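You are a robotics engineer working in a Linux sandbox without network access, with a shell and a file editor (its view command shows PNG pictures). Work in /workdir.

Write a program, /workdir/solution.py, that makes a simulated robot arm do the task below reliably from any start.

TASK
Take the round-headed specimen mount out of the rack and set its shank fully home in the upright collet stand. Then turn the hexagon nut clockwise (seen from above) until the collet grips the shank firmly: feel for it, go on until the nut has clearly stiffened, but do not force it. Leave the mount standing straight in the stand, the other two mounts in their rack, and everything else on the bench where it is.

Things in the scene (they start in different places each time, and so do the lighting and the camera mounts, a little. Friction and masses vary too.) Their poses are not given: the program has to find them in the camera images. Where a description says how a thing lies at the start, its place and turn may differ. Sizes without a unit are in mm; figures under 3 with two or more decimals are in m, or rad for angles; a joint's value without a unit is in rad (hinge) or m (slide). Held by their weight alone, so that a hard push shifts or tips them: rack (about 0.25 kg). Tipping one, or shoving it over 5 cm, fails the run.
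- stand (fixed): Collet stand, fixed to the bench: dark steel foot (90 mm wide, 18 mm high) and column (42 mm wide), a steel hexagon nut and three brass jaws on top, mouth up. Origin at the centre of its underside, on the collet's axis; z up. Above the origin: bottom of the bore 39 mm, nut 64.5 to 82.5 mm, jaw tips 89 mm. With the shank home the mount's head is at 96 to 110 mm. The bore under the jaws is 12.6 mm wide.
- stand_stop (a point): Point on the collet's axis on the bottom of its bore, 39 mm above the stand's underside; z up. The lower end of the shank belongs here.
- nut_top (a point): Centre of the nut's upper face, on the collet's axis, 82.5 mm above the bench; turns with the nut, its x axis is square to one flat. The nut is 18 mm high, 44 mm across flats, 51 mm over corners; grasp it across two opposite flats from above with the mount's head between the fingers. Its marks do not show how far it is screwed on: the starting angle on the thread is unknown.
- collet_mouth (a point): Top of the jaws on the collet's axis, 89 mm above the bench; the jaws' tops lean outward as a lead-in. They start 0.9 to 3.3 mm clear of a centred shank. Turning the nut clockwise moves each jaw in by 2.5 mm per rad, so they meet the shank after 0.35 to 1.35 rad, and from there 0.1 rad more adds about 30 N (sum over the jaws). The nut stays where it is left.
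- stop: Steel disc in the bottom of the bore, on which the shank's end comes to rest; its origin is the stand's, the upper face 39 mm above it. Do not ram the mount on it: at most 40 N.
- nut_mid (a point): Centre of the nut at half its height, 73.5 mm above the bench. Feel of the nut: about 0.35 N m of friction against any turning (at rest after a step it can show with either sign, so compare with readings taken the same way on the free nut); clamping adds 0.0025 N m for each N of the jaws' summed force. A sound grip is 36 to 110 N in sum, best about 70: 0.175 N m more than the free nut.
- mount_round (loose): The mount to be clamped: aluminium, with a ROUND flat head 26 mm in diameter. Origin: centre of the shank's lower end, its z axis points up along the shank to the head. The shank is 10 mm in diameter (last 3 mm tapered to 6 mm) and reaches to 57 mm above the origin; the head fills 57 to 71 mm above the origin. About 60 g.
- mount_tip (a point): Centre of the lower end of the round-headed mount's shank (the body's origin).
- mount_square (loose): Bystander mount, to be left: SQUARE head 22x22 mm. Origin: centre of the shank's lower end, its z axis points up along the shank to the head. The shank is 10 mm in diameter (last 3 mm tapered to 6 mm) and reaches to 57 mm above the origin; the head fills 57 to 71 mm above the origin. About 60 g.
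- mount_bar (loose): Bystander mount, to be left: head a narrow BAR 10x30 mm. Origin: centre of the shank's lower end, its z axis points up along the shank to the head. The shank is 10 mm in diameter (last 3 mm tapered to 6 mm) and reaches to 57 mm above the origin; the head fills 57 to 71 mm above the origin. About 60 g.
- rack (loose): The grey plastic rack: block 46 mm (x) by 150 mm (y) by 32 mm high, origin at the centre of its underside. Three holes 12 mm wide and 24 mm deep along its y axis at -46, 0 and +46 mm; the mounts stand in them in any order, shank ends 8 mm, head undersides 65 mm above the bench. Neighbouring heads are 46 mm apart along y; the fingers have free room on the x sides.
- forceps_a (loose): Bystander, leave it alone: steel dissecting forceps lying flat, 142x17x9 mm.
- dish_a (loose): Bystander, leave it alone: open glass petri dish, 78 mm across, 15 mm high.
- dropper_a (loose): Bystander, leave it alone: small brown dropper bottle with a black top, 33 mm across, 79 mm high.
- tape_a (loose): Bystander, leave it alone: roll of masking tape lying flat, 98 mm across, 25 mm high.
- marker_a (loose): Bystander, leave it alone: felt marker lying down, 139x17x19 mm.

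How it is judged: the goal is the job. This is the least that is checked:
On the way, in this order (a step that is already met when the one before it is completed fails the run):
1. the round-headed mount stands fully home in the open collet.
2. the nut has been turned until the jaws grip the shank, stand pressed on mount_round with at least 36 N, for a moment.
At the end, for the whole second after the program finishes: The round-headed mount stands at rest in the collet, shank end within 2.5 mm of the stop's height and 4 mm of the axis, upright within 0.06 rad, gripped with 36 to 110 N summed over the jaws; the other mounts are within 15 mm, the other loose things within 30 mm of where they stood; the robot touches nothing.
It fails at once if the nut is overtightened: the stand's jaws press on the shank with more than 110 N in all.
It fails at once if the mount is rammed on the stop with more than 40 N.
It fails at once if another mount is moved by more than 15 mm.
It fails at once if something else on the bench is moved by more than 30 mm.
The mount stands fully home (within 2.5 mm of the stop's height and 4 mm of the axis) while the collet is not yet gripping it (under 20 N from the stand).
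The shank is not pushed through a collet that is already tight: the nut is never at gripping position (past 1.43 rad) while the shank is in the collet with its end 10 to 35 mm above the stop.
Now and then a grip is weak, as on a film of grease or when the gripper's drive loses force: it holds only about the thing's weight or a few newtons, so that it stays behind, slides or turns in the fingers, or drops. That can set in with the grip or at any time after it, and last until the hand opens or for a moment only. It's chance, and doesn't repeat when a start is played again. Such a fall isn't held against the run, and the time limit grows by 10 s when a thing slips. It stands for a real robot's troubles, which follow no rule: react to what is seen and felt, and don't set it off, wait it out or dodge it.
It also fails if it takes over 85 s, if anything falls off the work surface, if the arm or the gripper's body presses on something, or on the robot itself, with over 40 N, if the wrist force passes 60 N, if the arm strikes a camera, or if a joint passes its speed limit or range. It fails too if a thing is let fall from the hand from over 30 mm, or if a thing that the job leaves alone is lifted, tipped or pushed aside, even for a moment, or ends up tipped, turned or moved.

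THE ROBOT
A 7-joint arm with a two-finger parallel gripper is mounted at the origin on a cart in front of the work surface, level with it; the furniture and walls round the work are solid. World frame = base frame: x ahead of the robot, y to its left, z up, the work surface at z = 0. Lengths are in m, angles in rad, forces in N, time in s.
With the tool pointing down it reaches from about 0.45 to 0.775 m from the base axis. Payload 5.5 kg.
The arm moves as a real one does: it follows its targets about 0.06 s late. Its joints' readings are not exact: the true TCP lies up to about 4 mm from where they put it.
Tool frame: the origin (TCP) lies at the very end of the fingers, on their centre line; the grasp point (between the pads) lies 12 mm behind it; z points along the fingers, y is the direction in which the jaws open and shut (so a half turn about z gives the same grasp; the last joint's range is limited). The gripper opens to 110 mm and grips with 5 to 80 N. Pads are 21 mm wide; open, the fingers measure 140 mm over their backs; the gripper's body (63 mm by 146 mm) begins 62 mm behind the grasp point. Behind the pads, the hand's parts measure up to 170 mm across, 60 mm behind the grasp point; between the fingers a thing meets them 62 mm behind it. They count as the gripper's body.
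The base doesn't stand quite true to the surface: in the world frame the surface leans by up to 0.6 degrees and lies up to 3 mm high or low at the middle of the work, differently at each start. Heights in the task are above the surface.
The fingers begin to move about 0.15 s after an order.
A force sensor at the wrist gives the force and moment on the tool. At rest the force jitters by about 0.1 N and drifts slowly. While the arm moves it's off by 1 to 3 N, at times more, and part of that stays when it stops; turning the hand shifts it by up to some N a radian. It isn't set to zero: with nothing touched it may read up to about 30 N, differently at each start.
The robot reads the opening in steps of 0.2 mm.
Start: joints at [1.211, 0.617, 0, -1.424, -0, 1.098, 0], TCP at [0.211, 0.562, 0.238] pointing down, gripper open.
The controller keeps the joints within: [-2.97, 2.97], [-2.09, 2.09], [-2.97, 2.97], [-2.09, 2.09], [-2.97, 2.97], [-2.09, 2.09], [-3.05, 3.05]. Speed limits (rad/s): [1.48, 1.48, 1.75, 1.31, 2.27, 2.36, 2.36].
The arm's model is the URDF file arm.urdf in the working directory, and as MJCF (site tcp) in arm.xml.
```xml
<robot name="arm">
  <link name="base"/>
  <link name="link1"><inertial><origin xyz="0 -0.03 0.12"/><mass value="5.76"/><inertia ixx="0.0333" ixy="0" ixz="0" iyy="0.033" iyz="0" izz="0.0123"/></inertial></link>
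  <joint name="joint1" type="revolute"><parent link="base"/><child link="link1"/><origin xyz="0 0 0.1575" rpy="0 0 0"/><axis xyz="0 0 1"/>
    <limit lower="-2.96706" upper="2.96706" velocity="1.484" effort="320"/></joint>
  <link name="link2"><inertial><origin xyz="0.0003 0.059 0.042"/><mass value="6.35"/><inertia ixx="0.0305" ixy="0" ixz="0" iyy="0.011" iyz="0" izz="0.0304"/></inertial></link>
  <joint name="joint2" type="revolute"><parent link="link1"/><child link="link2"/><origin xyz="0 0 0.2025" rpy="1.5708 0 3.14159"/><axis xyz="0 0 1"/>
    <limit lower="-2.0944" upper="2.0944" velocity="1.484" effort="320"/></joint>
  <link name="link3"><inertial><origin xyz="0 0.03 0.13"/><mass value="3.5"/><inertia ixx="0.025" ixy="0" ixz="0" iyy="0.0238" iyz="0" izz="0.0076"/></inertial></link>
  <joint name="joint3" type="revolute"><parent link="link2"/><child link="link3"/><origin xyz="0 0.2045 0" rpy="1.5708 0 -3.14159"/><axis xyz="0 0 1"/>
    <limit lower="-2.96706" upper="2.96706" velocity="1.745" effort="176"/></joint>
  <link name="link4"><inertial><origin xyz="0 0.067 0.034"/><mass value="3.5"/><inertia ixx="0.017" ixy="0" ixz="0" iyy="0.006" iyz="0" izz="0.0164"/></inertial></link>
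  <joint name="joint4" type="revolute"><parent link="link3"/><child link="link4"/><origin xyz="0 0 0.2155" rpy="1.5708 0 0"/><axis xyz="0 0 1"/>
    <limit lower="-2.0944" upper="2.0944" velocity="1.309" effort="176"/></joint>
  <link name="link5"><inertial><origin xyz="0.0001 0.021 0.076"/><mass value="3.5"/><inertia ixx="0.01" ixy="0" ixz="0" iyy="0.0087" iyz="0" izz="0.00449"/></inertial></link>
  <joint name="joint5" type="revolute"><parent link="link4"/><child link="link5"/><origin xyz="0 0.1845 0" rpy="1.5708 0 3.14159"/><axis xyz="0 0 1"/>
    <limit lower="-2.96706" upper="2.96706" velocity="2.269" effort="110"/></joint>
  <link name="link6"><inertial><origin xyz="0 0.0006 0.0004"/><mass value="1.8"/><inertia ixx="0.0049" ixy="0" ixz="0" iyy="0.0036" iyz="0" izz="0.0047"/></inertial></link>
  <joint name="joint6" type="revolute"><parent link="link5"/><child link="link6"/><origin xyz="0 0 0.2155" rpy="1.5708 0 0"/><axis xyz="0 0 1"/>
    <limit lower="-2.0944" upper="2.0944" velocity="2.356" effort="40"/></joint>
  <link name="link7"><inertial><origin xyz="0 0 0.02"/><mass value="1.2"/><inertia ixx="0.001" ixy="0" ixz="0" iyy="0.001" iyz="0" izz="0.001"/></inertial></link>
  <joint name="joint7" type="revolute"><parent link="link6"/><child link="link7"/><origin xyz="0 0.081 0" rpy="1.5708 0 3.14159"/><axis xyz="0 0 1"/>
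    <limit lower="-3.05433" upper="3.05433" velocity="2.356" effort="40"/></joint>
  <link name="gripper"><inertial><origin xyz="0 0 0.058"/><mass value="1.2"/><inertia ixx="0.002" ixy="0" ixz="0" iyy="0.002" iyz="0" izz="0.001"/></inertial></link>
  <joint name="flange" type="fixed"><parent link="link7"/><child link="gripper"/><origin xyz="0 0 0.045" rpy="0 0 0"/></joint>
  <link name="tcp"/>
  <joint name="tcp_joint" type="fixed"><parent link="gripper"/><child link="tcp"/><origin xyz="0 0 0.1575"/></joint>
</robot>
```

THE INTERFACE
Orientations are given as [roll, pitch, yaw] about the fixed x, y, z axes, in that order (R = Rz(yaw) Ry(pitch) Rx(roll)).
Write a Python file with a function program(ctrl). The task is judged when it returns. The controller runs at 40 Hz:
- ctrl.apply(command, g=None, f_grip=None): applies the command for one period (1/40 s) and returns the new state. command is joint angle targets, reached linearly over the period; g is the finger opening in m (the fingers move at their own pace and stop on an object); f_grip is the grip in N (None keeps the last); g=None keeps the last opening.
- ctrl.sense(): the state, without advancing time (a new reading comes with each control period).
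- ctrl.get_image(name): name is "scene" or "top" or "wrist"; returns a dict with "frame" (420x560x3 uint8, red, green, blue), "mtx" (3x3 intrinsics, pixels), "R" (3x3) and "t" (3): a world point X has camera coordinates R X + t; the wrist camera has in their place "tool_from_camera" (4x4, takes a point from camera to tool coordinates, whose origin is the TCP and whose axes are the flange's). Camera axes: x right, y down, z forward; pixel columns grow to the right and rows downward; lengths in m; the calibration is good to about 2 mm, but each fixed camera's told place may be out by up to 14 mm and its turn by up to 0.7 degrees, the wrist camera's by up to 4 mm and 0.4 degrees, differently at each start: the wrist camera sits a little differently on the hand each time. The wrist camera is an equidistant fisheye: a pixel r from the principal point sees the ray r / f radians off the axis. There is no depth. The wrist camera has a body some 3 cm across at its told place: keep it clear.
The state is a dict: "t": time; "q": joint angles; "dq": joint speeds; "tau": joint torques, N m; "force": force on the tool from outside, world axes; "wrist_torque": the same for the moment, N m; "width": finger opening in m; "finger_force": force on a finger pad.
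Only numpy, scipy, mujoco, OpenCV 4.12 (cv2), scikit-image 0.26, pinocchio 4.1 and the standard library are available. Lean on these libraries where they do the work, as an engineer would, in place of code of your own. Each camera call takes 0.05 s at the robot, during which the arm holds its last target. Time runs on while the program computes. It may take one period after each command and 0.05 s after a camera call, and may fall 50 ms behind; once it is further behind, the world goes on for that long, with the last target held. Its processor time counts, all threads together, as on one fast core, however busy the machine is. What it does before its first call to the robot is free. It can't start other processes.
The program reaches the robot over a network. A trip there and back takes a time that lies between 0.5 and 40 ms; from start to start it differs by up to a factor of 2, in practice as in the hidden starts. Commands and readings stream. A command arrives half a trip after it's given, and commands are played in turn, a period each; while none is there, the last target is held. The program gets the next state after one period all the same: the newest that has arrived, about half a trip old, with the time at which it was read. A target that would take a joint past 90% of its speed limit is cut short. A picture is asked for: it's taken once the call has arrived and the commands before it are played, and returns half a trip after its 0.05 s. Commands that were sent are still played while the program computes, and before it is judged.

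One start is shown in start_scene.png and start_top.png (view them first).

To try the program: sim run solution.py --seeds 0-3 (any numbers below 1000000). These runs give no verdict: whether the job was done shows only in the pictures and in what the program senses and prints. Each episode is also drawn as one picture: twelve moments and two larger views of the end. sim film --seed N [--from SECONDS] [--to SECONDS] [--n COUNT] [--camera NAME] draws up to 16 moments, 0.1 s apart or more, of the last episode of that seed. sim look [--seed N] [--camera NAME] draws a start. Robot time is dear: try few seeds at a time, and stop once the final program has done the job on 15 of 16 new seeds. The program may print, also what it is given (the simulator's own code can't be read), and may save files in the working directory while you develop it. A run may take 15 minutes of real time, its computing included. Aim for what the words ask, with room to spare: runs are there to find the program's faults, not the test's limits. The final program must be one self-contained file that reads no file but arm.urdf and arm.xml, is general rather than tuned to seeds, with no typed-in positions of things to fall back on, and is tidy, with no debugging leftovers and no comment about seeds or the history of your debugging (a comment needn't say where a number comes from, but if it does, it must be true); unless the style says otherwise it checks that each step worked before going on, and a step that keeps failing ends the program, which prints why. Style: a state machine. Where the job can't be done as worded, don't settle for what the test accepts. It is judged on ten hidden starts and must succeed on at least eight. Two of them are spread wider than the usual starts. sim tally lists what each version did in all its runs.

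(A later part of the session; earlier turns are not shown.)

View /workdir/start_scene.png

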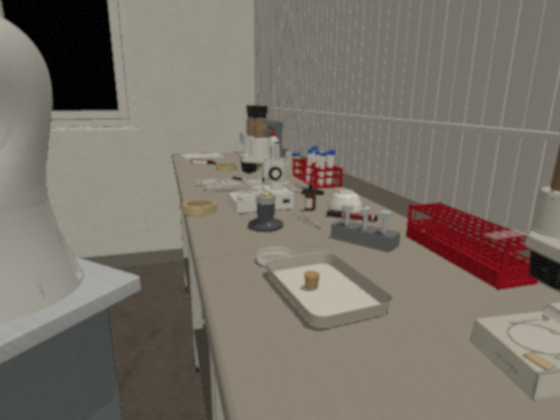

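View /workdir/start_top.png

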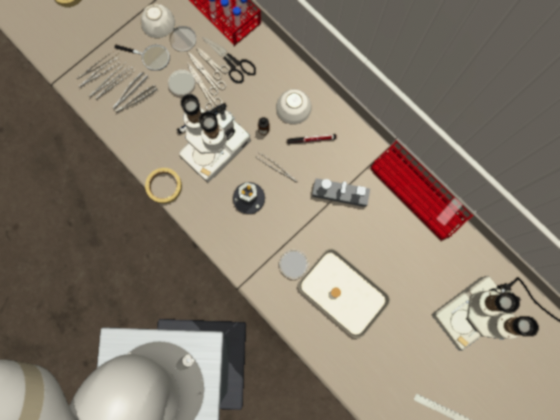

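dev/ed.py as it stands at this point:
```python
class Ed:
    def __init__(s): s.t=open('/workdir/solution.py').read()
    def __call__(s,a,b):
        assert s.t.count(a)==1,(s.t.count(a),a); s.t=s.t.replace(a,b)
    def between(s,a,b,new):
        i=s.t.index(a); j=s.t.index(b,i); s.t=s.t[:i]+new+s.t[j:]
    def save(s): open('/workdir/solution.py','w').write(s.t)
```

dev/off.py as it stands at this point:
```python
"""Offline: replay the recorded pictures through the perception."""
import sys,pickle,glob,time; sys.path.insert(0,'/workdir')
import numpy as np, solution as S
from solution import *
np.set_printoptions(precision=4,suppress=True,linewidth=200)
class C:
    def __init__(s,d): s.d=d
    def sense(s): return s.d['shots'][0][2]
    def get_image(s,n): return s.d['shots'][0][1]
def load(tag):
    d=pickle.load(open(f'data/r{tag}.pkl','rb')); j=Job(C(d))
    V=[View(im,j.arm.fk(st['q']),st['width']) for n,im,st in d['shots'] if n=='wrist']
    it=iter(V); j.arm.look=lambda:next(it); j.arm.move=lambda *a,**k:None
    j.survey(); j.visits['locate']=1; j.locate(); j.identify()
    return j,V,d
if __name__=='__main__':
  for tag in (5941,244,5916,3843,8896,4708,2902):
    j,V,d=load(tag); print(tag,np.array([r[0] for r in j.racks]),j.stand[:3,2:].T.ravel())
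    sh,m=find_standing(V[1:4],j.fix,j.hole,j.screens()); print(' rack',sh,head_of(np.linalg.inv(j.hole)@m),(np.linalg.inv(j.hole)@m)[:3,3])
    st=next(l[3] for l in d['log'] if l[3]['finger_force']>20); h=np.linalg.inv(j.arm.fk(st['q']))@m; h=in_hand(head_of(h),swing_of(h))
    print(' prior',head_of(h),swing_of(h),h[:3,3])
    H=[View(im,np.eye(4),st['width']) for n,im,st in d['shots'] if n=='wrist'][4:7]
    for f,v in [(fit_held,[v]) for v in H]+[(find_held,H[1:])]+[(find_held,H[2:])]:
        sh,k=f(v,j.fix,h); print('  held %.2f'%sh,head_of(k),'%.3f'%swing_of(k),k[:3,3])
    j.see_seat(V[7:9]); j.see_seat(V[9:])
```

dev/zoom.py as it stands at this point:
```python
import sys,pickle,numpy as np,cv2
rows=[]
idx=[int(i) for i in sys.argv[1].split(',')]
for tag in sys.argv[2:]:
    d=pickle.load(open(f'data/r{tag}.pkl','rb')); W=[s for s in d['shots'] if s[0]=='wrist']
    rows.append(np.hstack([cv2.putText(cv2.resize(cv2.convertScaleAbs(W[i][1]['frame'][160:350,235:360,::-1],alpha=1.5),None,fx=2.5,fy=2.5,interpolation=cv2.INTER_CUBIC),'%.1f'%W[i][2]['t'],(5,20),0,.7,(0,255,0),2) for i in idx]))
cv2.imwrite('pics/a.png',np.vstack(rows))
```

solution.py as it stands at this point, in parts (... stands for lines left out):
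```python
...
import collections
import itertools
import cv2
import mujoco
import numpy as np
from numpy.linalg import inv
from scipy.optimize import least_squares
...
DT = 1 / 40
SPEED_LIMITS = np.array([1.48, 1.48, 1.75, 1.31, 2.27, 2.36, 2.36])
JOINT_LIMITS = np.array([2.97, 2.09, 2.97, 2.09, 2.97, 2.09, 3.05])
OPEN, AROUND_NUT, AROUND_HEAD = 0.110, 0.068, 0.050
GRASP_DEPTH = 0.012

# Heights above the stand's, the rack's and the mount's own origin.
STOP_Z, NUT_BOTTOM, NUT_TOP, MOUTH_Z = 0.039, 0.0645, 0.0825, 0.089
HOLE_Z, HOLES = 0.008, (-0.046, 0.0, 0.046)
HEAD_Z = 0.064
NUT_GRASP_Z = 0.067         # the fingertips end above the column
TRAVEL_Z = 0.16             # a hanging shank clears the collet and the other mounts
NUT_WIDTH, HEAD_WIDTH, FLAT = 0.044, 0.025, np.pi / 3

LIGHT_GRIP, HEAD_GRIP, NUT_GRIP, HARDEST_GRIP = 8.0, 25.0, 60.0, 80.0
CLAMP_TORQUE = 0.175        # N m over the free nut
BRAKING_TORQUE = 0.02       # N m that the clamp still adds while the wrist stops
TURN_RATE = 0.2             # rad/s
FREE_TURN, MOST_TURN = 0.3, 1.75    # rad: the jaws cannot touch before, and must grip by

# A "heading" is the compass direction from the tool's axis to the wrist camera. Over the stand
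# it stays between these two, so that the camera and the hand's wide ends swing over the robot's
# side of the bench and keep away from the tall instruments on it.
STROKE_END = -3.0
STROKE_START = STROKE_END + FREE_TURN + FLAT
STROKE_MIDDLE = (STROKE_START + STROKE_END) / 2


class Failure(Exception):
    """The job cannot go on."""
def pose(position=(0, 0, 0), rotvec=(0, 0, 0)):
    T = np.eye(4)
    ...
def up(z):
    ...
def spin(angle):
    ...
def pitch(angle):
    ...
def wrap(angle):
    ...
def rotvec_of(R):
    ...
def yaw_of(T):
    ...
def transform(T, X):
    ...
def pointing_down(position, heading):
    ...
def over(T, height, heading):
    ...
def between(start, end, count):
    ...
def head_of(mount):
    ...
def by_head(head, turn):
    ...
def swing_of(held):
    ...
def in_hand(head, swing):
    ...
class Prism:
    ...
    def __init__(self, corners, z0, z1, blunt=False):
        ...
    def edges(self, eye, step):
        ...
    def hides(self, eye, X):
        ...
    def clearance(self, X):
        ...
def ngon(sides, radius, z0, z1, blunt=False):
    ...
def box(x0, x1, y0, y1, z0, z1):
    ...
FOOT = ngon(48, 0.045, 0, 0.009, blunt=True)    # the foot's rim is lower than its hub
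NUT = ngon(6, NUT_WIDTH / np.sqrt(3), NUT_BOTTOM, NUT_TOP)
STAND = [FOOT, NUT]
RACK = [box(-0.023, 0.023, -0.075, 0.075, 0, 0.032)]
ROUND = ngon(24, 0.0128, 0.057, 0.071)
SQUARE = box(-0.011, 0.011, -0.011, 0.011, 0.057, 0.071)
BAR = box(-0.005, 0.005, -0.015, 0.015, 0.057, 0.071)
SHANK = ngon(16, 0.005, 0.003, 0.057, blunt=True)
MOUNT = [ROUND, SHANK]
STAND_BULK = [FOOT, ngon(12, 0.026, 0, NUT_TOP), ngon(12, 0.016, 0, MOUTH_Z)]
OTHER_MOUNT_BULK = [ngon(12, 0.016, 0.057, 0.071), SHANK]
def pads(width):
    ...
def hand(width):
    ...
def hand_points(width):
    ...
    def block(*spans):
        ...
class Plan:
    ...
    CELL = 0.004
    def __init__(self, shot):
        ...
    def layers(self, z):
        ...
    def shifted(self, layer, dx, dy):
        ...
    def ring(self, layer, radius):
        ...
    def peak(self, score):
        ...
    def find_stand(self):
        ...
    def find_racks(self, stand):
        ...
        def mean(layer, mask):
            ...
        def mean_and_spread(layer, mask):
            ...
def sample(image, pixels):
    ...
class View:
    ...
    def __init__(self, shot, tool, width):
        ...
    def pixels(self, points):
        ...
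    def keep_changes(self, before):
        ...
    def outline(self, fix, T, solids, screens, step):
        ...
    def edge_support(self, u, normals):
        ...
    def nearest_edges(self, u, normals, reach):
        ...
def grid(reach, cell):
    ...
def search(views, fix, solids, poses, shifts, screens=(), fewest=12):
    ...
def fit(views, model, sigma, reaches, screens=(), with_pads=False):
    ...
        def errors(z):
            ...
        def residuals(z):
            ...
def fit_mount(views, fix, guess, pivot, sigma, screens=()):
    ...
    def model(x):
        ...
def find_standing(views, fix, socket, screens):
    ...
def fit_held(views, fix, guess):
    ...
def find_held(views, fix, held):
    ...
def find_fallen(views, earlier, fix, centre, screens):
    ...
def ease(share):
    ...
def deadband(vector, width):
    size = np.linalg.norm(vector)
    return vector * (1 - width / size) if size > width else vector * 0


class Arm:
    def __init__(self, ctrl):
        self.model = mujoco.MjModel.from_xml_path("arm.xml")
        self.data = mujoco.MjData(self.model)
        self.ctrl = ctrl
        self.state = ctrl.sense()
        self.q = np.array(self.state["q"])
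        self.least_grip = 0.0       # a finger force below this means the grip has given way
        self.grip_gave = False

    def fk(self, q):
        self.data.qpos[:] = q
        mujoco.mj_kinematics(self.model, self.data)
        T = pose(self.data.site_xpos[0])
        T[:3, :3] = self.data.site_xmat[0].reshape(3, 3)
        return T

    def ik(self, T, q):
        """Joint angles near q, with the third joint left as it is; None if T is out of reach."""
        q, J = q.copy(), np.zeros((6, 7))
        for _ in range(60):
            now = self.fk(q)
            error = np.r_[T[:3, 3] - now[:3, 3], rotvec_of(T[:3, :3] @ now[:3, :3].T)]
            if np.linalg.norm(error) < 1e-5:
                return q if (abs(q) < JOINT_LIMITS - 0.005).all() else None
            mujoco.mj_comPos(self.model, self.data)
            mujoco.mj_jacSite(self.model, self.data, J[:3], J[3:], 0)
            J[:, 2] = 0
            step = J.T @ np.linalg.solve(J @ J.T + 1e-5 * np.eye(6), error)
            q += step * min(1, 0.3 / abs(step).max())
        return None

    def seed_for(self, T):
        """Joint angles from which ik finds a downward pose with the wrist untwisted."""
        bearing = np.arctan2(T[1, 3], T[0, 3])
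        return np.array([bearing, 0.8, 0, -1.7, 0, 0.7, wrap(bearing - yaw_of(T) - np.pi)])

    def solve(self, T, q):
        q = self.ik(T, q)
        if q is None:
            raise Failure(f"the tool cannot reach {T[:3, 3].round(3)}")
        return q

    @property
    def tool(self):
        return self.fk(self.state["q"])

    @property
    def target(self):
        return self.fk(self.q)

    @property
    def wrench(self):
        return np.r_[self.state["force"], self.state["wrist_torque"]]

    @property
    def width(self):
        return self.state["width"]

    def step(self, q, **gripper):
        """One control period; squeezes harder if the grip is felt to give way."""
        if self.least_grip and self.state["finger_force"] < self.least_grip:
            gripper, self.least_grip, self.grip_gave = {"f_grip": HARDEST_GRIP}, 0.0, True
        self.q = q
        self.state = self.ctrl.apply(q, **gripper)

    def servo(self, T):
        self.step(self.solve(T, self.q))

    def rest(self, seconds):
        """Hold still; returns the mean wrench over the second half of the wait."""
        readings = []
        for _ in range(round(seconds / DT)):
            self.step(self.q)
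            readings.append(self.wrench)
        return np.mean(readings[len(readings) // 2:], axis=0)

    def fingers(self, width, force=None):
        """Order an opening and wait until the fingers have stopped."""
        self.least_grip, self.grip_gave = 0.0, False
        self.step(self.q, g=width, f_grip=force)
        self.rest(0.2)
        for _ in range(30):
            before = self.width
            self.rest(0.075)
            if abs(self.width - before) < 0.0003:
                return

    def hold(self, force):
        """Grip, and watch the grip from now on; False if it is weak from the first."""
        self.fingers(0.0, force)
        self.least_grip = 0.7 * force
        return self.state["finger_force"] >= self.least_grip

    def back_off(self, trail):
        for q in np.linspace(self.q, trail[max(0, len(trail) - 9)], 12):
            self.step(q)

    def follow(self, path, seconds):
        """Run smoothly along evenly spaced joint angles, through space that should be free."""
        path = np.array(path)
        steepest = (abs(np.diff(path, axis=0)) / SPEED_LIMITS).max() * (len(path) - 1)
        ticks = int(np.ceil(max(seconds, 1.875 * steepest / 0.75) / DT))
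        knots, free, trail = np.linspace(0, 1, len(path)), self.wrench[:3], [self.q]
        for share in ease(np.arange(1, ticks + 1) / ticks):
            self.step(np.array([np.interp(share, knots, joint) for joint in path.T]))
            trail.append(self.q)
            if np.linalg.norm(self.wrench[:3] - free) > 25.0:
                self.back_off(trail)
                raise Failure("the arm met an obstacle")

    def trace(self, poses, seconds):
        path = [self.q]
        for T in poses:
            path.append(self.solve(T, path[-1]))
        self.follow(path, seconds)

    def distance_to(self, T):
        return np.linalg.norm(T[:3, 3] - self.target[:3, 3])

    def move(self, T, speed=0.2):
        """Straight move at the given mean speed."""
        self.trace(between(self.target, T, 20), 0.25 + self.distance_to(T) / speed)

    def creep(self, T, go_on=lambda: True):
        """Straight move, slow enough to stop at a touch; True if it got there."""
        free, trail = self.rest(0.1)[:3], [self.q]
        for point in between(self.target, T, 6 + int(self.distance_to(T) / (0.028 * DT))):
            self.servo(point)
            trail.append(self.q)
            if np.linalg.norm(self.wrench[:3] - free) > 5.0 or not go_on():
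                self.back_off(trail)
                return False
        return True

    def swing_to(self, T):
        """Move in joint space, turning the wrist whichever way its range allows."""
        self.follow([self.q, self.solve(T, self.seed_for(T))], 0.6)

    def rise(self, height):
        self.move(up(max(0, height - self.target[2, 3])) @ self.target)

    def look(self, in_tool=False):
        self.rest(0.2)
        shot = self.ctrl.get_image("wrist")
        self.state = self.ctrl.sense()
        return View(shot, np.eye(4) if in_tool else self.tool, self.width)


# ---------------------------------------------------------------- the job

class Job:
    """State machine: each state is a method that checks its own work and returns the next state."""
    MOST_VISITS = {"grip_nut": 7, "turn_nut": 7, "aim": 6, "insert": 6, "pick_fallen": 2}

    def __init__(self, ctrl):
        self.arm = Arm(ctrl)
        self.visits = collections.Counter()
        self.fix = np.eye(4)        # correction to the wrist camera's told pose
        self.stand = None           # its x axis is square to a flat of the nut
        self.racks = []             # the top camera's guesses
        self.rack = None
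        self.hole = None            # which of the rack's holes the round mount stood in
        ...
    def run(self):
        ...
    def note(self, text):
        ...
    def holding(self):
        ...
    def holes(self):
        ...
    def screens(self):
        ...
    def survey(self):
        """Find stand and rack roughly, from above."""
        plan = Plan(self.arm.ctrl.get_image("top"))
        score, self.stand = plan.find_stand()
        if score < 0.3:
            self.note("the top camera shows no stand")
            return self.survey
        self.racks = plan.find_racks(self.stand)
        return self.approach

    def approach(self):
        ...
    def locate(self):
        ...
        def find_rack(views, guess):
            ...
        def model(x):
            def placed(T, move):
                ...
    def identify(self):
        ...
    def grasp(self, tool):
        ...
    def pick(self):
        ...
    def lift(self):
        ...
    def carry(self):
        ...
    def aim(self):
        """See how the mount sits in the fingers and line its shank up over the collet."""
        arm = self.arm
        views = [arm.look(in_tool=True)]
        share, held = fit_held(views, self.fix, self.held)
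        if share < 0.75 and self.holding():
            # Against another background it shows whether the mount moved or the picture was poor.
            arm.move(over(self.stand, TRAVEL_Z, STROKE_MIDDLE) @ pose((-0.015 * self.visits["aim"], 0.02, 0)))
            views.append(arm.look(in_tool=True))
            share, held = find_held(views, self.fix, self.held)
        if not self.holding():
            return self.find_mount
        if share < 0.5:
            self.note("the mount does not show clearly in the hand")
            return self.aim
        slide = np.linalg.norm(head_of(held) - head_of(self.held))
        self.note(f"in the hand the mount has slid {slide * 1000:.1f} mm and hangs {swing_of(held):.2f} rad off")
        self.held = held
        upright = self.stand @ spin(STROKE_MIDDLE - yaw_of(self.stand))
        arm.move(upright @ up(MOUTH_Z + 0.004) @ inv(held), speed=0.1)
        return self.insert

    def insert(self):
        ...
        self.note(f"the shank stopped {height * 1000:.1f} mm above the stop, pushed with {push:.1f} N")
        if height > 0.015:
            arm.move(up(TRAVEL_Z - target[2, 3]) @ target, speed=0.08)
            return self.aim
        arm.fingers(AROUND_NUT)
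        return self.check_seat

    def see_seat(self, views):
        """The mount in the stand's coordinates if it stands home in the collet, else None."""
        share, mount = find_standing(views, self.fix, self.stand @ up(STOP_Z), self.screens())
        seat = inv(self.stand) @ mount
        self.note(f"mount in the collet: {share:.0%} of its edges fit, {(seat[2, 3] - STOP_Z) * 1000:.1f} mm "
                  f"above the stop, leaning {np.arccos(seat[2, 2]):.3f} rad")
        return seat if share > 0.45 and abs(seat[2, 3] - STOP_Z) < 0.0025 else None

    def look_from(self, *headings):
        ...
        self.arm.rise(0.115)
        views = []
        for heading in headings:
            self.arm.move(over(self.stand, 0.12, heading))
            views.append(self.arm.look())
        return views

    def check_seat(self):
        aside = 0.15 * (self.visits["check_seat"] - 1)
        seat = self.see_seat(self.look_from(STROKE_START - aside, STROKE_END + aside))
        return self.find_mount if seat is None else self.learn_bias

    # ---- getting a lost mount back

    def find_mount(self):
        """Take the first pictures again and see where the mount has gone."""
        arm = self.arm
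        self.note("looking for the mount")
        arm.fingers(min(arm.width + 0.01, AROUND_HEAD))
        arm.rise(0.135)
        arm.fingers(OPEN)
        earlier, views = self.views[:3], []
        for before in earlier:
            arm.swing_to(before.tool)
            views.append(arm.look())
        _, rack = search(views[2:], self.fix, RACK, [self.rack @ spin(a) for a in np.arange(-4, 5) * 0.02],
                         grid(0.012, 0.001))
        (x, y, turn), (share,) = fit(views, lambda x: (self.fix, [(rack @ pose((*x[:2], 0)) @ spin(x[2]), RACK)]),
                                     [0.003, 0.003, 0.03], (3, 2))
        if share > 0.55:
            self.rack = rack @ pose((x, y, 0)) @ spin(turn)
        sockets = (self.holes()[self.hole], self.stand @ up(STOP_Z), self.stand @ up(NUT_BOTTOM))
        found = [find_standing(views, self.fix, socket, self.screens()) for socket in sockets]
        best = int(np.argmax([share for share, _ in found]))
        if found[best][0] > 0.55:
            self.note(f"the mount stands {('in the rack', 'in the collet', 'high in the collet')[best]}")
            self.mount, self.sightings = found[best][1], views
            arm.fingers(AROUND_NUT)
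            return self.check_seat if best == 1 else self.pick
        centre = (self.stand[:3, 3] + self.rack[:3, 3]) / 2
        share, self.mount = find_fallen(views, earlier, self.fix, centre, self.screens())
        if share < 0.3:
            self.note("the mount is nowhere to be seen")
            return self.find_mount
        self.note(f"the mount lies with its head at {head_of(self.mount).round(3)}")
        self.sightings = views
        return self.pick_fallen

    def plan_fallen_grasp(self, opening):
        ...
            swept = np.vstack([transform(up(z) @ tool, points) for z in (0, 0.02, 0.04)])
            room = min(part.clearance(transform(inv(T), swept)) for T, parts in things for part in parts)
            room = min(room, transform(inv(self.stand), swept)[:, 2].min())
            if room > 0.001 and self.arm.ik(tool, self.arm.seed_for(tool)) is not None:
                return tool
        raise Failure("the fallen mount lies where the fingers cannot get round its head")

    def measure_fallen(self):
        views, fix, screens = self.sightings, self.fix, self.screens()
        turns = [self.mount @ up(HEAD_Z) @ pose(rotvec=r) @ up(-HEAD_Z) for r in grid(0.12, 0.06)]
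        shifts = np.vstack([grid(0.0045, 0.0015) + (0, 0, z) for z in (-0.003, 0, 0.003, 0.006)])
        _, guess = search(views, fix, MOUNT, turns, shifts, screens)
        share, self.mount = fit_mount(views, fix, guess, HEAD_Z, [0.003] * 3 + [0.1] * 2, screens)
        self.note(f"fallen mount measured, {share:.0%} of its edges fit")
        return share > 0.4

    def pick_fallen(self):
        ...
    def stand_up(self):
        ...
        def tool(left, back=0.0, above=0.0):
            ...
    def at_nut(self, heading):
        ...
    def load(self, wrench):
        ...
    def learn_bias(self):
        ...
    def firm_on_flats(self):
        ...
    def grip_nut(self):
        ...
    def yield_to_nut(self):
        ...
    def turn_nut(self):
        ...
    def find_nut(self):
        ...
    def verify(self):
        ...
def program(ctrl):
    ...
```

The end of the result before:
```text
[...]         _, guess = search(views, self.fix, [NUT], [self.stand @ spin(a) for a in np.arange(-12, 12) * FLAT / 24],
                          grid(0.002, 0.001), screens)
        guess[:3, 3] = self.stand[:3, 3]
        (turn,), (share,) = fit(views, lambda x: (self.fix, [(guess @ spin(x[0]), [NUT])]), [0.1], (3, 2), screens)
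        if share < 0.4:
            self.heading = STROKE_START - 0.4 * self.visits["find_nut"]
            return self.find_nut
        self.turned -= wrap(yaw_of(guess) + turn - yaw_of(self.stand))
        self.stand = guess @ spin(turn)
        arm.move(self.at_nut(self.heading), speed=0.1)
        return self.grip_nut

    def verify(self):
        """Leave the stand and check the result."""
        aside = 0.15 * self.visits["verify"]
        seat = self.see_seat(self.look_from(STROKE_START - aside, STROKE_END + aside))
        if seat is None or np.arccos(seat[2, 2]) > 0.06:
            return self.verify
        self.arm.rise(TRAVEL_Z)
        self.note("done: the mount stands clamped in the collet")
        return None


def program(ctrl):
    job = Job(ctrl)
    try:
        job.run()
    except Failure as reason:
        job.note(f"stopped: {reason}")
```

```bash
cd /workdir; python - <<'E'
import sys; sys.path.insert(0,'dev')
from ed import Ed
r=Ed()
r('''        score, self.stand = plan.find_stand()
        if score < 0.3:''','''        score, self.stand = plan.find_stand()
        if score < 0.35:''')
r('0.044, 0.025, np.pi / 3','0.044, 0.0245, np.pi / 3    # the widths as the fingers read them')
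r.between('# A "heading"','STROKE_END = -3.0','''# A "heading" is the compass direction from the tool's axis to the wrist camera. At the nut it
# stays between these two, so that the camera keeps to the robot's side of the stand and the hand
# turns its narrow side to the tall instruments on the bench.
''')
r('''        arm.move(upright @ up(MOUTH_Z + 0.004) @ inv(held), speed=0.1)
''','''        aside = (0.0, 0.002, -0.002)[self.visits["insert"] % 3]     # after a jam, try beside it
        arm.move(upright @ pose((aside, 0, MOUTH_Z + 0.004)) @ inv(held), speed=0.1)
''')
r('''    def see_seat(self, views):''','''    def see_seat(self, views):''')
r('''    def check_seat(self):
''','''    def check_seat(self):
        """Make sure that the mount is home before the nut is touched."""
''')
r('''    def measure_fallen(self):
''','''    def measure_fallen(self):
        """Refine the lying mount's pose from the sightings; False if they do not bear it out."""
''')
r('''        _, rack = search(views[2:], self.fix, RACK, [self.rack @ spin(a) for a in np.arange(-4, 5) * 0.02],
                         grid(0.012, 0.001))
        (x, y, turn), (share,) = fit(views, lambda x: (self.fix, [(rack @ pose((*x[:2], 0)) @ spin(x[2]), RACK)]),
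                                     [0.003, 0.003, 0.03], (3, 2))
        if share > 0.55:
            self.rack = rack @ pose((x, y, 0)) @ spin(turn)
''','''        self.follow_rack(views)
''')
r('''    def find_mount(self):''','''    def follow_rack(self, views):
        """The falling mount may have shifted the rack."""
        turns = [self.rack @ spin(a) for a in np.arange(-4, 5) * 0.02]
        _, guess = search(views[2:], self.fix, RACK, turns, grid(0.012, 0.001))

        def shifted(x):
            return guess @ pose((x[0], x[1], 0)) @ spin(x[2])

        x, (share,) = fit(views, lambda x: (self.fix, [(shifted(x), RACK)]), [0.003, 0.003, 0.03], (3, 2))
        if share > 0.55:
            self.rack = shifted(x)

    def find_mount(self):''')
r('''    """State machine: each state is a method that checks its own work and returns the next state."""''','''    """State machine: each state is a method that checks its own work and returns the next state.

    survey > approach > locate > identify > pick > lift > carry > aim > insert > check_seat
        > learn_bias > (grip_nut > turn_nut, stroke by stroke) > verify
    A lost mount leads to find_mount (> pick_fallen > stand_up), a lost grip on the nut to find_nut.
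    """''')
r.save()
E
sim run solution.py --seeds 200-205
```

```text
seed 200: ran (42.74 s, 0.81 s of it while the program computed)
  peaks (forces smoothed over 0.04 s; joint_speed as a share of its limit): {'wrist_N': 11.61, 'joint_speed': 0.74}
  printed:
      7.5 s  stand and rack measured, 95% and 84% of their edges fit
      7.5 s  the round head fits hole 1 best, by 0.71
     11.6 s  the grip feels weak
     15.4 s  in the hand the mount has slid 0.3 mm and hangs 0.00 rad off
     19.5 s  the shank stopped 0.5 mm above the stop, pushed with 6.2 N
     23.1 s  mount in the collet: 87% of its edges fit, 0.2 mm above the stop, leaning 0.001 rad
     34.9 s  nut turned 1.15 rad, 0.065 N m stiffer than its free 0.375 N m
     38.5 s  nut turned 1.30 rad, 0.155 N m stiffer than its free 0.375 N m
     41.0 s  mount in the collet: 88% of its edges fit, 0.1 mm above the stop, leaning 0.006 rad
     41.4 s  done: the mount stands clamped in the collet
seed 201: ran (43.86 s, 0.78 s of it while the program computed)
  peaks (forces smoothed over 0.04 s; joint_speed as a share of its limit): {'wrist_N': 9.28, 'joint_speed': 0.74}
  printed:
      7.9 s  stand and rack measured, 93% and 79% of their edges fit
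      7.9 s  the round head fits hole 2 best, by 0.65
     14.3 s  in the hand the mount has slid 0.3 mm and hangs 0.00 rad off
     18.6 s  the shank stopped 0.3 mm above the stop, pushed with 6.5 N
     22.2 s  mount in the collet: 88% of its edges fit, 0.1 mm above the stop, leaning 0.002 rad
     30.9 s  nut turned 0.39 rad, -0.004 N m stiffer than its free 0.358 N m
     38.7 s  nut turned 1.38 rad, 0.156 N m stiffer than its free 0.358 N m
     42.1 s  mount in the collet: 84% of its edges fit, -0.1 mm above the stop, leaning 0.006 rad
     42.5 s  done: the mount stands clamped in the collet
seed 202: ran (38.22 s, 0.72 s of it while the program computed)
  peaks (forces smoothed over 0.04 s; joint_speed as a share of its limit): {'wrist_N': 12.71, 'joint_speed': 0.74}
  printed:
      7.6 s  stand and rack measured, 96% and 86% of their edges fit
      7.6 s  the round head fits hole 1 best, by 0.60
     14.5 s  in the hand the mount has slid 0.5 mm and hangs 0.00 rad off
     18.8 s  the shank stopped -0.2 mm above the stop, pushed with 8.2 N
     22.4 s  mount in the collet: 87% of its edges fit, 0.1 mm above the stop, leaning 0.005 rad
     33.0 s  nut turned 0.89 rad, 0.160 N m stiffer than its free 0.357 N m
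     36.4 s  mount in the collet: 88% of its edges fit, -0.1 mm above the stop, leaning 0.003 rad
     36.9 s  done: the mount stands clamped in the collet
seed 203: ran (37.28 s, 0.84 s of it while the program computed)
  peaks (forces smoothed over 0.04 s; joint_speed as a share of its limit): {'wrist_N': 5.65, 'joint_speed': 0.74}
  printed:
      7.4 s  stand and rack measured, 97% and 80% of their edges fit
      7.4 s  the round head fits hole 3 best, by 0.65
     13.9 s  in the hand the mount has slid 0.6 mm and hangs 0.01 rad off
     18.3 s  the shank stopped -0.6 mm above the stop, pushed with 4.5 N
     21.9 s  mount in the collet: 89% of its edges fit, 0.2 mm above the stop, leaning 0.003 rad
     32.2 s  nut turned 0.85 rad, 0.156 N m stiffer than its free 0.350 N m
     35.5 s  mount in the collet: 89% of its edges fit, 0.1 mm above the stop, leaning 0.003 rad
     36.0 s  done: the mount stands clamped in the collet
seed 204: ran (38.75 s, 0.92 s of it while the program computed)
  peaks (forces smoothed over 0.04 s; joint_speed as a share of its limit): {'wrist_N': 10.31, 'joint_speed': 0.74}
  printed:
      7.4 s  stand and rack measured, 92% and 82% of their edges fit
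      7.4 s  the round head fits hole 3 best, by 0.72
     14.6 s  in the hand the mount has slid 0.3 mm and hangs 0.01 rad off
     19.2 s  the shank stopped 0.3 mm above the stop, pushed with 4.4 N
     22.8 s  mount in the collet: 90% of its edges fit, 0.1 mm above the stop, leaning 0.009 rad
     33.7 s  nut turned 0.99 rad, 0.163 N m stiffer than its free 0.347 N m
     37.0 s  mount in the collet: 83% of its edges fit, -0.0 mm above the stop, leaning 0.007 rad
     37.4 s  done: the mount stands clamped in the collet
seed 205: ran (41.09 s, 0.57 s of it while the program computed)
  peaks (forces smoothed over 0.04 s; joint_speed as a share of its limit): {'wrist_N': 5.83, 'joint_speed': 0.74}
  printed:
      7.4 s  stand and rack measured, 95% and 84% of their edges fit
      7.4 s  the round head fits hole 2 best, by 0.67
     13.5 s  in the hand the mount has slid 0.3 mm and hangs 0.00 rad off
     18.0 s  the shank stopped -1.0 mm above the stop, pushed with 4.4 N
     21.6 s  mount in the collet: 82% of its edges fit, 0.0 mm above the stop, leaning 0.002 rad
     31.1 s  nut turned 0.59 rad, 0.010 N m stiffer than its free 0.355 N m
     36.5 s  nut turned 1.09 rad, 0.156 N m stiffer than its free 0.355 N m
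     39.3 s  mount in the collet: 84% of its edges fit, -0.3 mm above the stop, leaning 0.006 rad
     39.8 s  done: the mount stands clamped in the collet
seed 200 drawn, picture: /workdir/pics/film_37_200.png
seed 201 drawn, picture: /workdir/pics/film_37_201.png
seed 202 drawn, picture: /workdir/pics/film_37_202.png
seed 203 drawn, picture: /workdir/pics/film_37_203.png
seed 204 drawn, picture: /workdir/pics/film_37_204.png
seed 205 drawn, picture: /workdir/pics/film_37_205.png
6 run
```

```bash
cd /workdir; sim run solution.py --seeds 206-210
```

View /workdir/pics/film_37_200.png

```text
seed 206: ran (40.72 s, 0.82 s of it while the program computed)
  peaks (forces smoothed over 0.04 s; joint_speed as a share of its limit): {'wrist_N': 11.46, 'joint_speed': 0.74}
  printed:
      7.7 s  stand and rack measured, 84% and 81% of their edges fit
      7.7 s  the round head fits hole 3 best, by 0.59
     14.6 s  in the hand the mount has slid 0.5 mm and hangs 0.00 rad off
     18.9 s  the shank stopped -0.1 mm above the stop, pushed with 4.8 N
     22.5 s  mount in the collet: 85% of its edges fit, -0.2 mm above the stop, leaning 0.002 rad
     32.7 s  nut turned 0.78 rad, 0.013 N m stiffer than its free 0.333 N m
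     36.4 s  nut turned 0.94 rad, 0.161 N m stiffer than its free 0.333 N m
     38.9 s  mount in the collet: 85% of its edges fit, -0.3 mm above the stop, leaning 0.006 rad
     39.4 s  done: the mount stands clamped in the collet
seed 207: ran (39.38 s, 0.91 s of it while the program computed)
  peaks (forces smoothed over 0.04 s; joint_speed as a share of its limit): {'wrist_N': 8.93, 'joint_speed': 0.74}
  printed:
      7.8 s  stand and rack measured, 86% and 82% of their edges fit
      7.8 s  the round head fits hole 1 best, by 0.65
     14.8 s  in the hand the mount has slid 0.5 mm and hangs 0.00 rad off
     18.7 s  the shank stopped 2.3 mm above the stop, pushed with 4.6 N
     22.2 s  mount in the collet: 87% of its edges fit, 0.3 mm above the stop, leaning 0.006 rad
     34.3 s  nut turned 1.22 rad, 0.157 N m stiffer than its free 0.351 N m
     37.6 s  mount in the collet: 84% of its edges fit, -0.0 mm above the stop, leaning 0.007 rad
     38.1 s  done: the mount stands clamped in the collet
seed 208: ran (39.53 s, 0.87 s of it while the program computed)
  peaks (forces smoothed over 0.04 s; joint_speed as a share of its limit): {'wrist_N': 8.92, 'joint_speed': 0.74}
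  printed:
      7.5 s  stand and rack measured, 93% and 81% of their edges fit
      7.5 s  the round head fits hole 1 best, by 0.78
     14.5 s  in the hand the mount has slid 0.5 mm and hangs -0.00 rad off
     18.7 s  the shank stopped 0.0 mm above the stop, pushed with 4.5 N
     22.3 s  mount in the collet: 83% of its edges fit, -0.0 mm above the stop, leaning 0.004 rad
     31.5 s  nut turned 0.46 rad, 0.011 N m stiffer than its free 0.349 N m
     35.3 s  nut turned 0.64 rad, 0.157 N m stiffer than its free 0.349 N m
     37.8 s  mount in the collet: 80% of its edges fit, 0.0 mm above the stop, leaning 0.001 rad
     38.2 s  done: the mount stands clamped in the collet
seed 209: ran (38.38 s, 0.7 s of it while the program computed)
  peaks (forces smoothed over 0.04 s; joint_speed as a share of its limit): {'wrist_N': 10.62, 'joint_speed': 0.74}
  printed:
      7.7 s  stand and rack measured, 93% and 87% of their edges fit
      7.7 s  the round head fits hole 3 best, by 0.63
     14.4 s  in the hand the mount has slid 0.6 mm and hangs 0.00 rad off
     18.8 s  the shank stopped -0.4 mm above the stop, pushed with 7.7 N
     22.4 s  mount in the collet: 91% of its edges fit, -0.2 mm above the stop, leaning 0.004 rad
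     33.5 s  nut turned 1.03 rad, 0.158 N m stiffer than its free 0.344 N m
     36.6 s  mount in the collet: 86% of its edges fit, -0.2 mm above the stop, leaning 0.005 rad
     37.1 s  done: the mount stands clamped in the collet
seed 210: ran (42.49 s, 0.82 s of it while the program computed)
  peaks (forces smoothed over 0.04 s; joint_speed as a share of its limit): {'wrist_N': 12.88, 'joint_speed': 0.74}
  printed:
      7.7 s  stand and rack measured, 94% and 84% of their edges fit
      7.7 s  the round head fits hole 1 best, by 0.76
     14.4 s  in the hand the mount has slid 0.3 mm and hangs 0.00 rad off
     18.6 s  the shank stopped 0.4 mm above the stop, pushed with 8.6 N
     22.2 s  mount in the collet: 88% of its edges fit, 0.3 mm above the stop, leaning 0.002 rad
     33.6 s  nut turned 1.09 rad, 0.012 N m stiffer than its free 0.358 N m
     38.0 s  nut turned 1.39 rad, 0.158 N m stiffer than its free 0.358 N m
     40.7 s  mount in the collet: 87% of its edges fit, 0.3 mm above the stop, leaning 0.001 rad
     41.2 s  done: the mount stands clamped in the collet
seed 206 drawn, picture: /workdir/pics/film_42_206.png
seed 207 drawn, picture: /workdir/pics/film_42_207.png
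seed 208 drawn, picture: /workdir/pics/film_42_208.png
seed 209 drawn, picture: /workdir/pics/film_42_209.png
seed 210 drawn, picture: /workdir/pics/film_42_210.png
5 run
```

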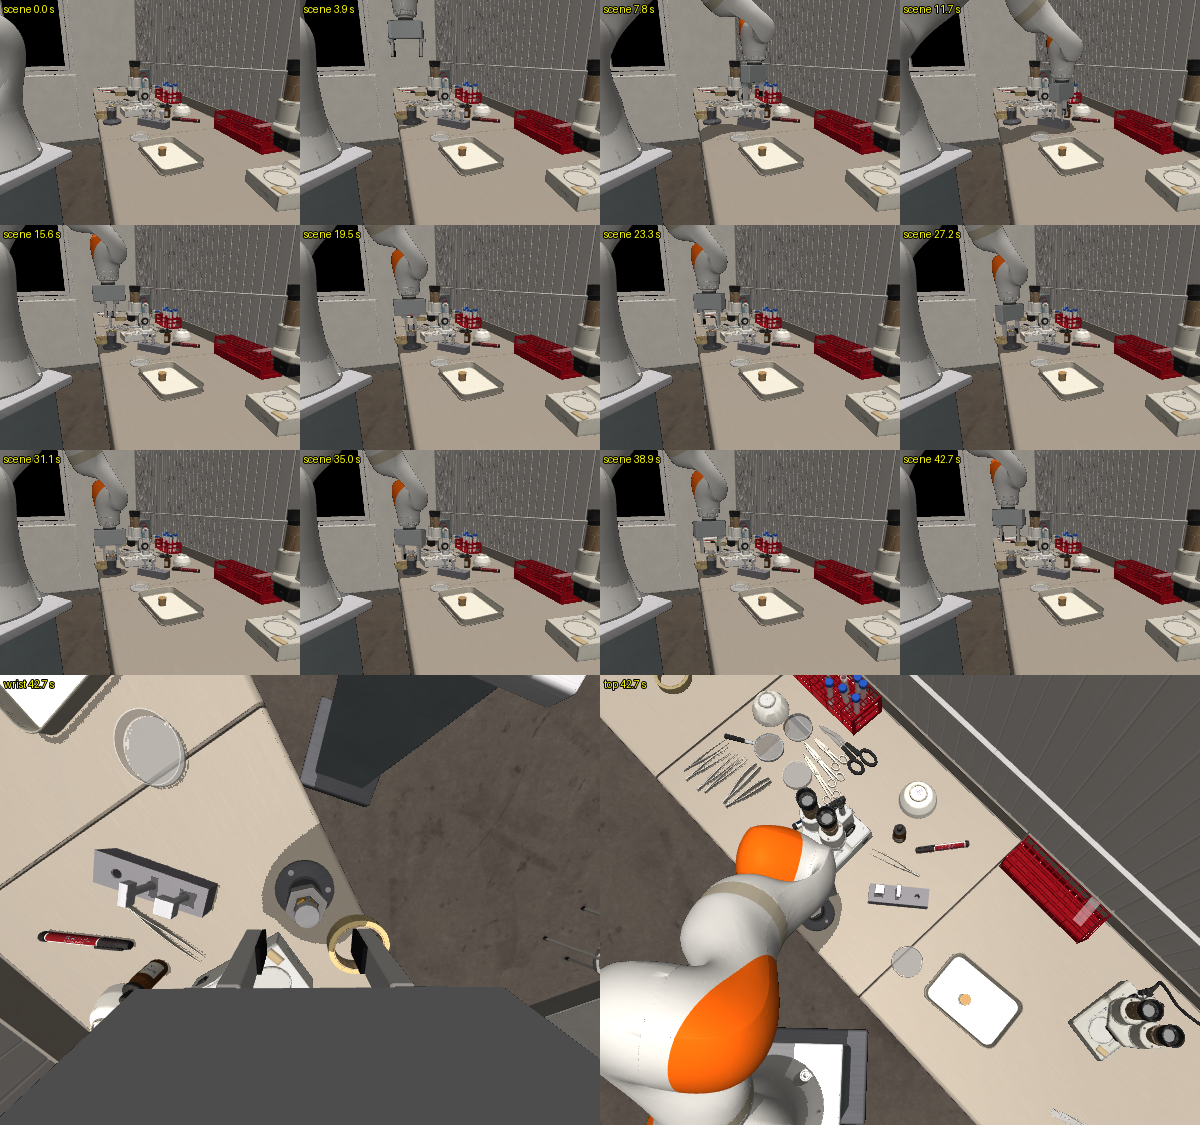

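```bash
cd /workdir; sim run solution.py --seeds 211-215; sim tally; python - <<'E'
import cv2,glob,numpy as np
ims=[cv2.putText(cv2.resize(cv2.imread(sorted(glob.glob(f'pics/film_*_{s}.png'))[-1])[675:1020,0:600],(480,276)),str(s),(5,270),0,.7,(0,255,0),2) for s in range(200,216)]
cv2.imwrite('pics/a.png',np.vstack([np.hstack(ims[i:i+4]) for i in range(0,16,4)]))
E
```

View /workdir/pics/a.png

```text
seed 211: ran (44.6 s, 0.77 s of it while the program computed)
  peaks (forces smoothed over 0.04 s; joint_speed as a share of its limit): {'wrist_N': 10.99, 'joint_speed': 0.74}
  printed:
      7.8 s  stand and rack measured, 94% and 82% of their edges fit
      7.8 s  the round head fits hole 2 best, by 0.77
     11.8 s  the grip feels weak
     15.4 s  in the hand the mount has slid 0.3 mm and hangs 0.00 rad off
     19.8 s  the shank stopped -0.4 mm above the stop, pushed with 6.9 N
     23.4 s  mount in the collet: 88% of its edges fit, -0.3 mm above the stop, leaning 0.003 rad
     32.3 s  nut turned 0.46 rad, 0.003 N m stiffer than its free 0.351 N m
     39.6 s  nut turned 1.33 rad, 0.159 N m stiffer than its free 0.351 N m
     42.8 s  mount in the collet: 83% of its edges fit, -0.4 mm above the stop, leaning 0.003 rad
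     43.3 s  done: the mount stands clamped in the collet
seed 212: ran (46.83 s, 1.07 s of it while the program computed)
  peaks (forces smoothed over 0.04 s; joint_speed as a share of its limit): {'wrist_N': 12.29, 'joint_speed': 0.74}
  printed:
      7.4 s  stand and rack measured, 83% and 42% of their edges fit
     12.1 s  stand and rack measured, 90% and 87% of their edges fit
     12.1 s  the round head fits hole 1 best, by 0.71
     18.8 s  in the hand the mount has slid 0.3 mm and hangs 0.00 rad off
     23.2 s  the shank stopped -0.5 mm above the stop, pushed with 8.7 N
     26.8 s  mount in the collet: 92% of its edges fit, -0.2 mm above the stop, leaning 0.004 rad
     36.9 s  nut turned 0.75 rad, 0.004 N m stiffer than its free 0.356 N m
     42.2 s  nut turned 1.24 rad, 0.159 N m stiffer than its free 0.356 N m
     45.1 s  mount in the collet: 86% of its edges fit, -0.2 mm above the stop, leaning 0.005 rad
     45.5 s  done: the mount stands clamped in the collet
seed 213: ran (36.67 s, 0.77 s of it while the program computed)
  peaks (forces smoothed over 0.04 s; joint_speed as a share of its limit): {'wrist_N': 11.55, 'joint_speed': 0.74}
  printed:
      7.3 s  stand and rack measured, 93% and 75% of their edges fit
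      7.3 s  the round head fits hole 1 best, by 0.69
     13.8 s  in the hand the mount has slid 0.4 mm and hangs 0.00 rad off
     18.1 s  the shank stopped -0.2 mm above the stop, pushed with 8.2 N
     21.7 s  mount in the collet: 92% of its edges fit, 0.1 mm above the stop, leaning 0.004 rad
     31.5 s  nut turned 0.66 rad, 0.157 N m stiffer than its free 0.348 N m
     34.9 s  mount in the collet: 94% of its edges fit, 0.1 mm above the stop, leaning 0.001 rad
     35.4 s  done: the mount stands clamped in the collet
seed 214: ran (36.76 s, 0.69 s of it while the program computed)
  peaks (forces smoothed over 0.04 s; joint_speed as a share of its limit): {'wrist_N': 9.89, 'joint_speed': 0.74}
  printed:
      7.8 s  stand and rack measured, 97% and 88% of their edges fit
      7.8 s  the round head fits hole 2 best, by 0.64
     14.3 s  in the hand the mount has slid 0.5 mm and hangs 0.00 rad off
     18.7 s  the shank stopped -0.5 mm above the stop, pushed with 4.4 N
     22.3 s  mount in the collet: 87% of its edges fit, -0.3 mm above the stop, leaning 0.002 rad
     31.9 s  nut turned 0.74 rad, 0.157 N m stiffer than its free 0.353 N m
     35.0 s  mount in the collet: 83% of its edges fit, -0.6 mm above the stop, leaning 0.005 rad
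     35.5 s  done: the mount stands clamped in the collet
seed 215: ran (43.05 s, 0.8 s of it while the program computed)
  peaks (forces smoothed over 0.04 s; joint_speed as a share of its limit): {'wrist_N': 11.0, 'joint_speed': 0.74}
  printed:
      7.4 s  stand and rack measured, 83% and 83% of their edges fit
      7.4 s  the round head fits hole 2 best, by 0.74
     14.0 s  in the hand the mount has slid 0.5 mm and hangs -0.00 rad off
     18.3 s  the shank stopped -0.6 mm above the stop, pushed with 7.0 N
     21.9 s  mount in the collet: 88% of its edges fit, -0.3 mm above the stop, leaning 0.004 rad
     33.1 s  nut turned 1.02 rad, -0.005 N m stiffer than its free 0.352 N m
     38.4 s  nut turned 1.51 rad, 0.159 N m stiffer than its free 0.352 N m
     41.3 s  mount in the collet: 92% of its edges fit, -0.6 mm above the stop, leaning 0.006 rad
     41.7 s  done: the mount stands clamped in the collet
seed 211 drawn, picture: /workdir/pics/film_47_211.png
seed 212 drawn, picture: /workdir/pics/film_47_212.png
seed 213 drawn, picture: /workdir/pics/film_47_213.png
seed 214 drawn, picture: /workdir/pics/film_47_214.png
seed 215 drawn, picture: /workdir/pics/film_47_215.png
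5 run
version 1, dev/probe0.py: 2 runs, on seeds 0-1; peak wrist force 0 N, highest fall 0 mm, largest shift of a thing to be left alone 0 mm
version 2, dev/probe1.py: 2 runs, on seeds 0,6; peak wrist force 4 N, highest fall 0 mm, largest shift of a thing to be left alone 0 mm
version 3, dev/rec.py: 11 runs, on seeds 0,8-13,20-21; peak wrist force 18 N, highest fall 18 mm, largest shift of a thing to be left alone 0 mm
version 4, dev/drop.py: 14 runs, on seeds 0,8-13; peak wrist force 64 N, highest fall 85 mm, largest shift of a thing to be left alone 11 mm
version 5, dev/weak.py: 2 runs, on seeds 20-21; peak wrist force 11 N, highest fall 0 mm, largest shift of a thing to be left alone 0 mm
version 6, solution.py as it stands: 16 runs, on seeds 200-215; peak wrist force 13 N, highest fall 0 mm, largest shift of a thing to be left alone 0 mm
```

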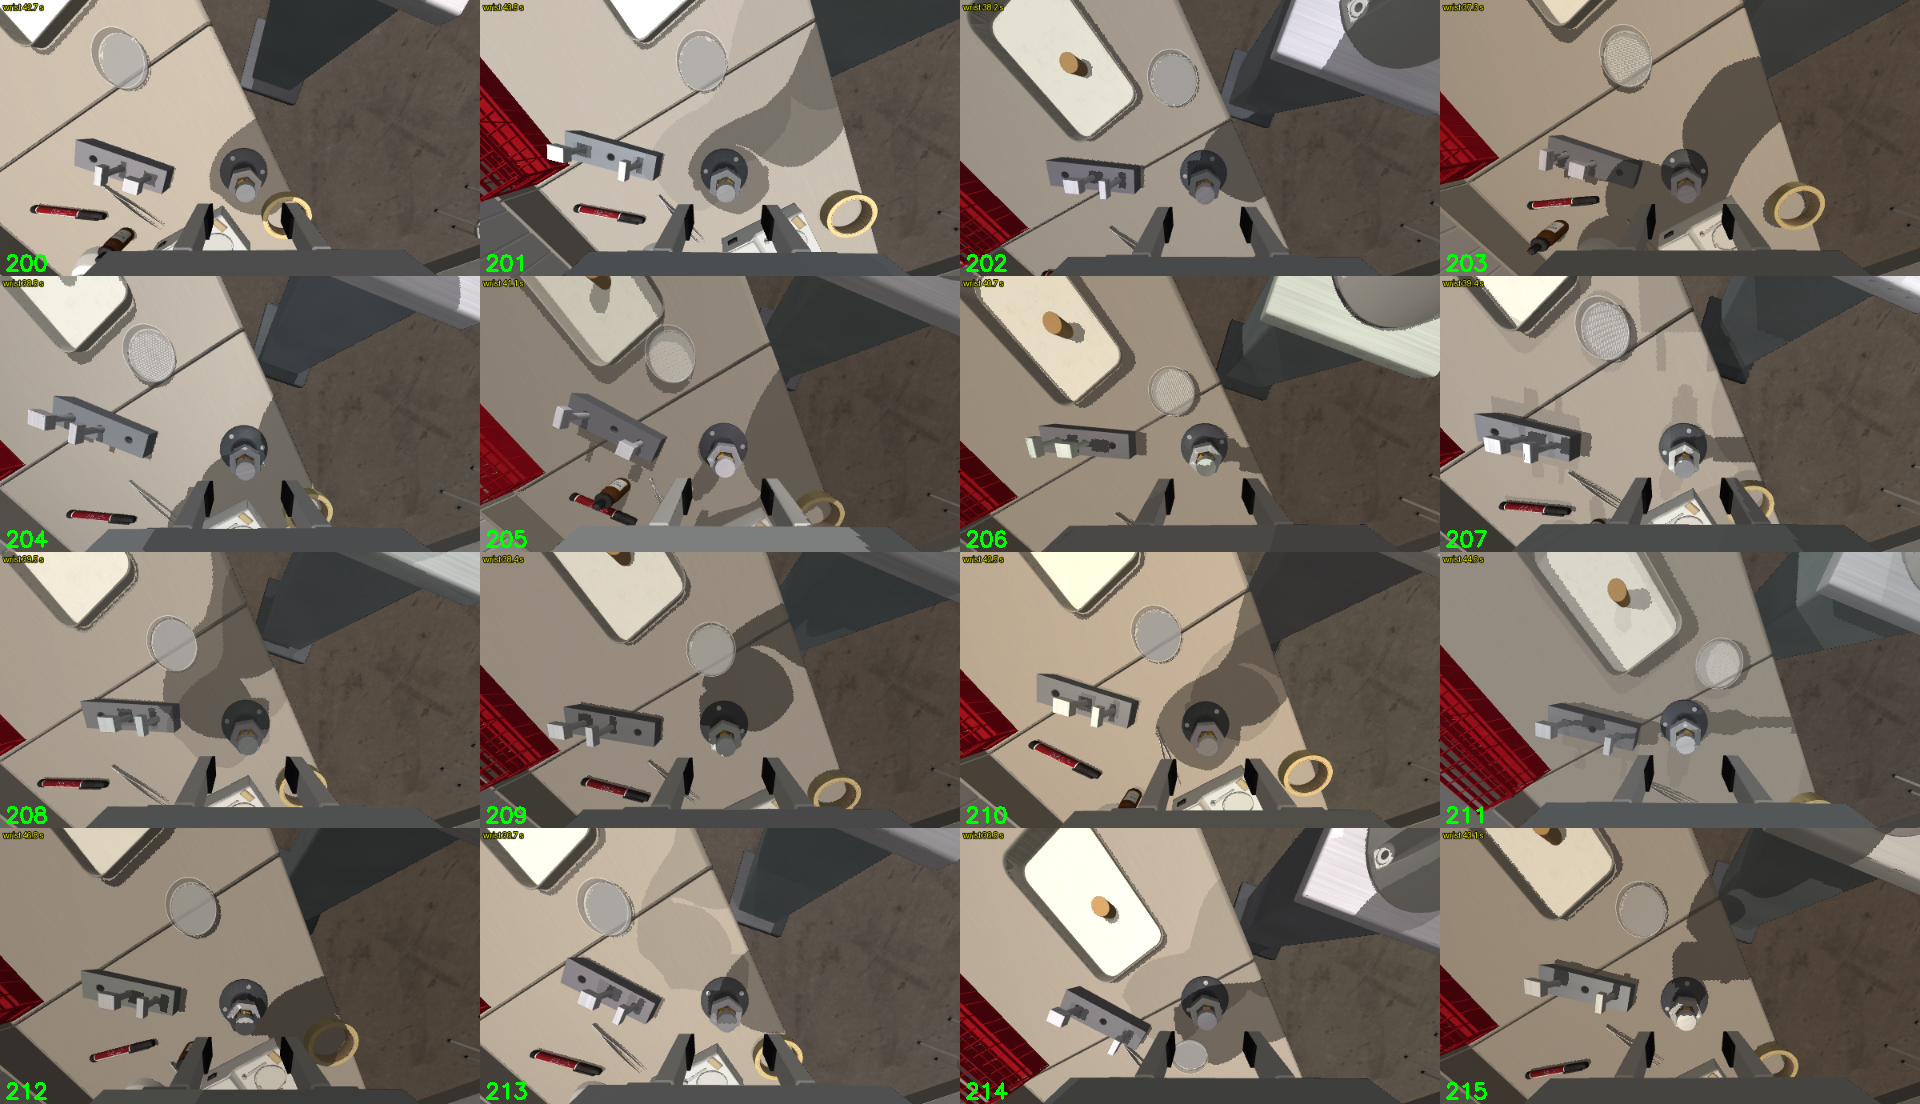

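```bash
cd /workdir; cat > dev/t6.py <<'E'
import sys; sys.path.insert(0,'dev')
from off import *
j,V,d=load(244); del j.arm.move
class Stub:
    def __init__(s): s.s=dict(d['shots'][5][2]); s.f=25.
    def apply(s,q,g=None,f_grip=None):
        assert (abs(q-s.s['q'])*40<.9*SPEED_LIMITS).all()
        s.s=dict(s.s,q=q,t=s.s['t']+DT); s.f=f_grip or s.f
        if g is not None: s.s['width']=max(g,.0244)
        s.s['finger_force']=s.f if s.s['width']<.025 else 0.
        return s.s
c=Stub(); j.arm.ctrl=c; j.arm.state=c.s; j.arm.q=c.s['q']; it=iter(V[5:]); j.arm.look=lambda:next(it)
st=j.find_mount
while st.__name__!='aim': print('>',st.__name__); st=st()
print('reached aim at',c.s['t'])
E
OMP_NUM_THREADS=1 python dev/t6.py; grep -n -i "seed \|debug\|pickle\|open(" solution.py; sim tally solution.py; rm -rf __pycache__ tops
```

```text
  0.1 s  stand and rack measured, 96% and 89% of their edges fit
  0.1 s  the round head fits hole 3 best, by 0.76
> find_mount
 14.4 s  looking for the mount
 17.8 s  the mount lies with its head at [ 0.632 -0.232  0.013]
> pick_fallen
 17.8 s  fallen mount measured, 63% of its edges fit
 24.8 s  fallen mount measured, 60% of its edges fit
> stand_up
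> carry
reached aim at 38.02499999999877
version 1, dev/probe0.py: 2 runs, on seeds 0-1; peak wrist force 0 N, highest fall 0 mm, largest shift of a thing to be left alone 0 mm
version 2, dev/probe1.py: 2 runs, on seeds 0,6; peak wrist force 4 N, highest fall 0 mm, largest shift of a thing to be left alone 0 mm
version 3, dev/rec.py: 11 runs, on seeds 0,8-13,20-21; peak wrist force 18 N, highest fall 18 mm, largest shift of a thing to be left alone 0 mm
version 4, dev/drop.py: 14 runs, on seeds 0,8-13; peak wrist force 64 N, highest fall 85 mm, largest shift of a thing to be left alone 11 mm
version 5, dev/weak.py: 2 runs, on seeds 20-21; peak wrist force 11 N, highest fall 0 mm, largest shift of a thing to be left alone 0 mm
version 6, solution.py as it stands: 16 runs, on seeds 200-215; peak wrist force 13 N, highest fall 0 mm, largest shift of a thing to be left alone 0 mm
```

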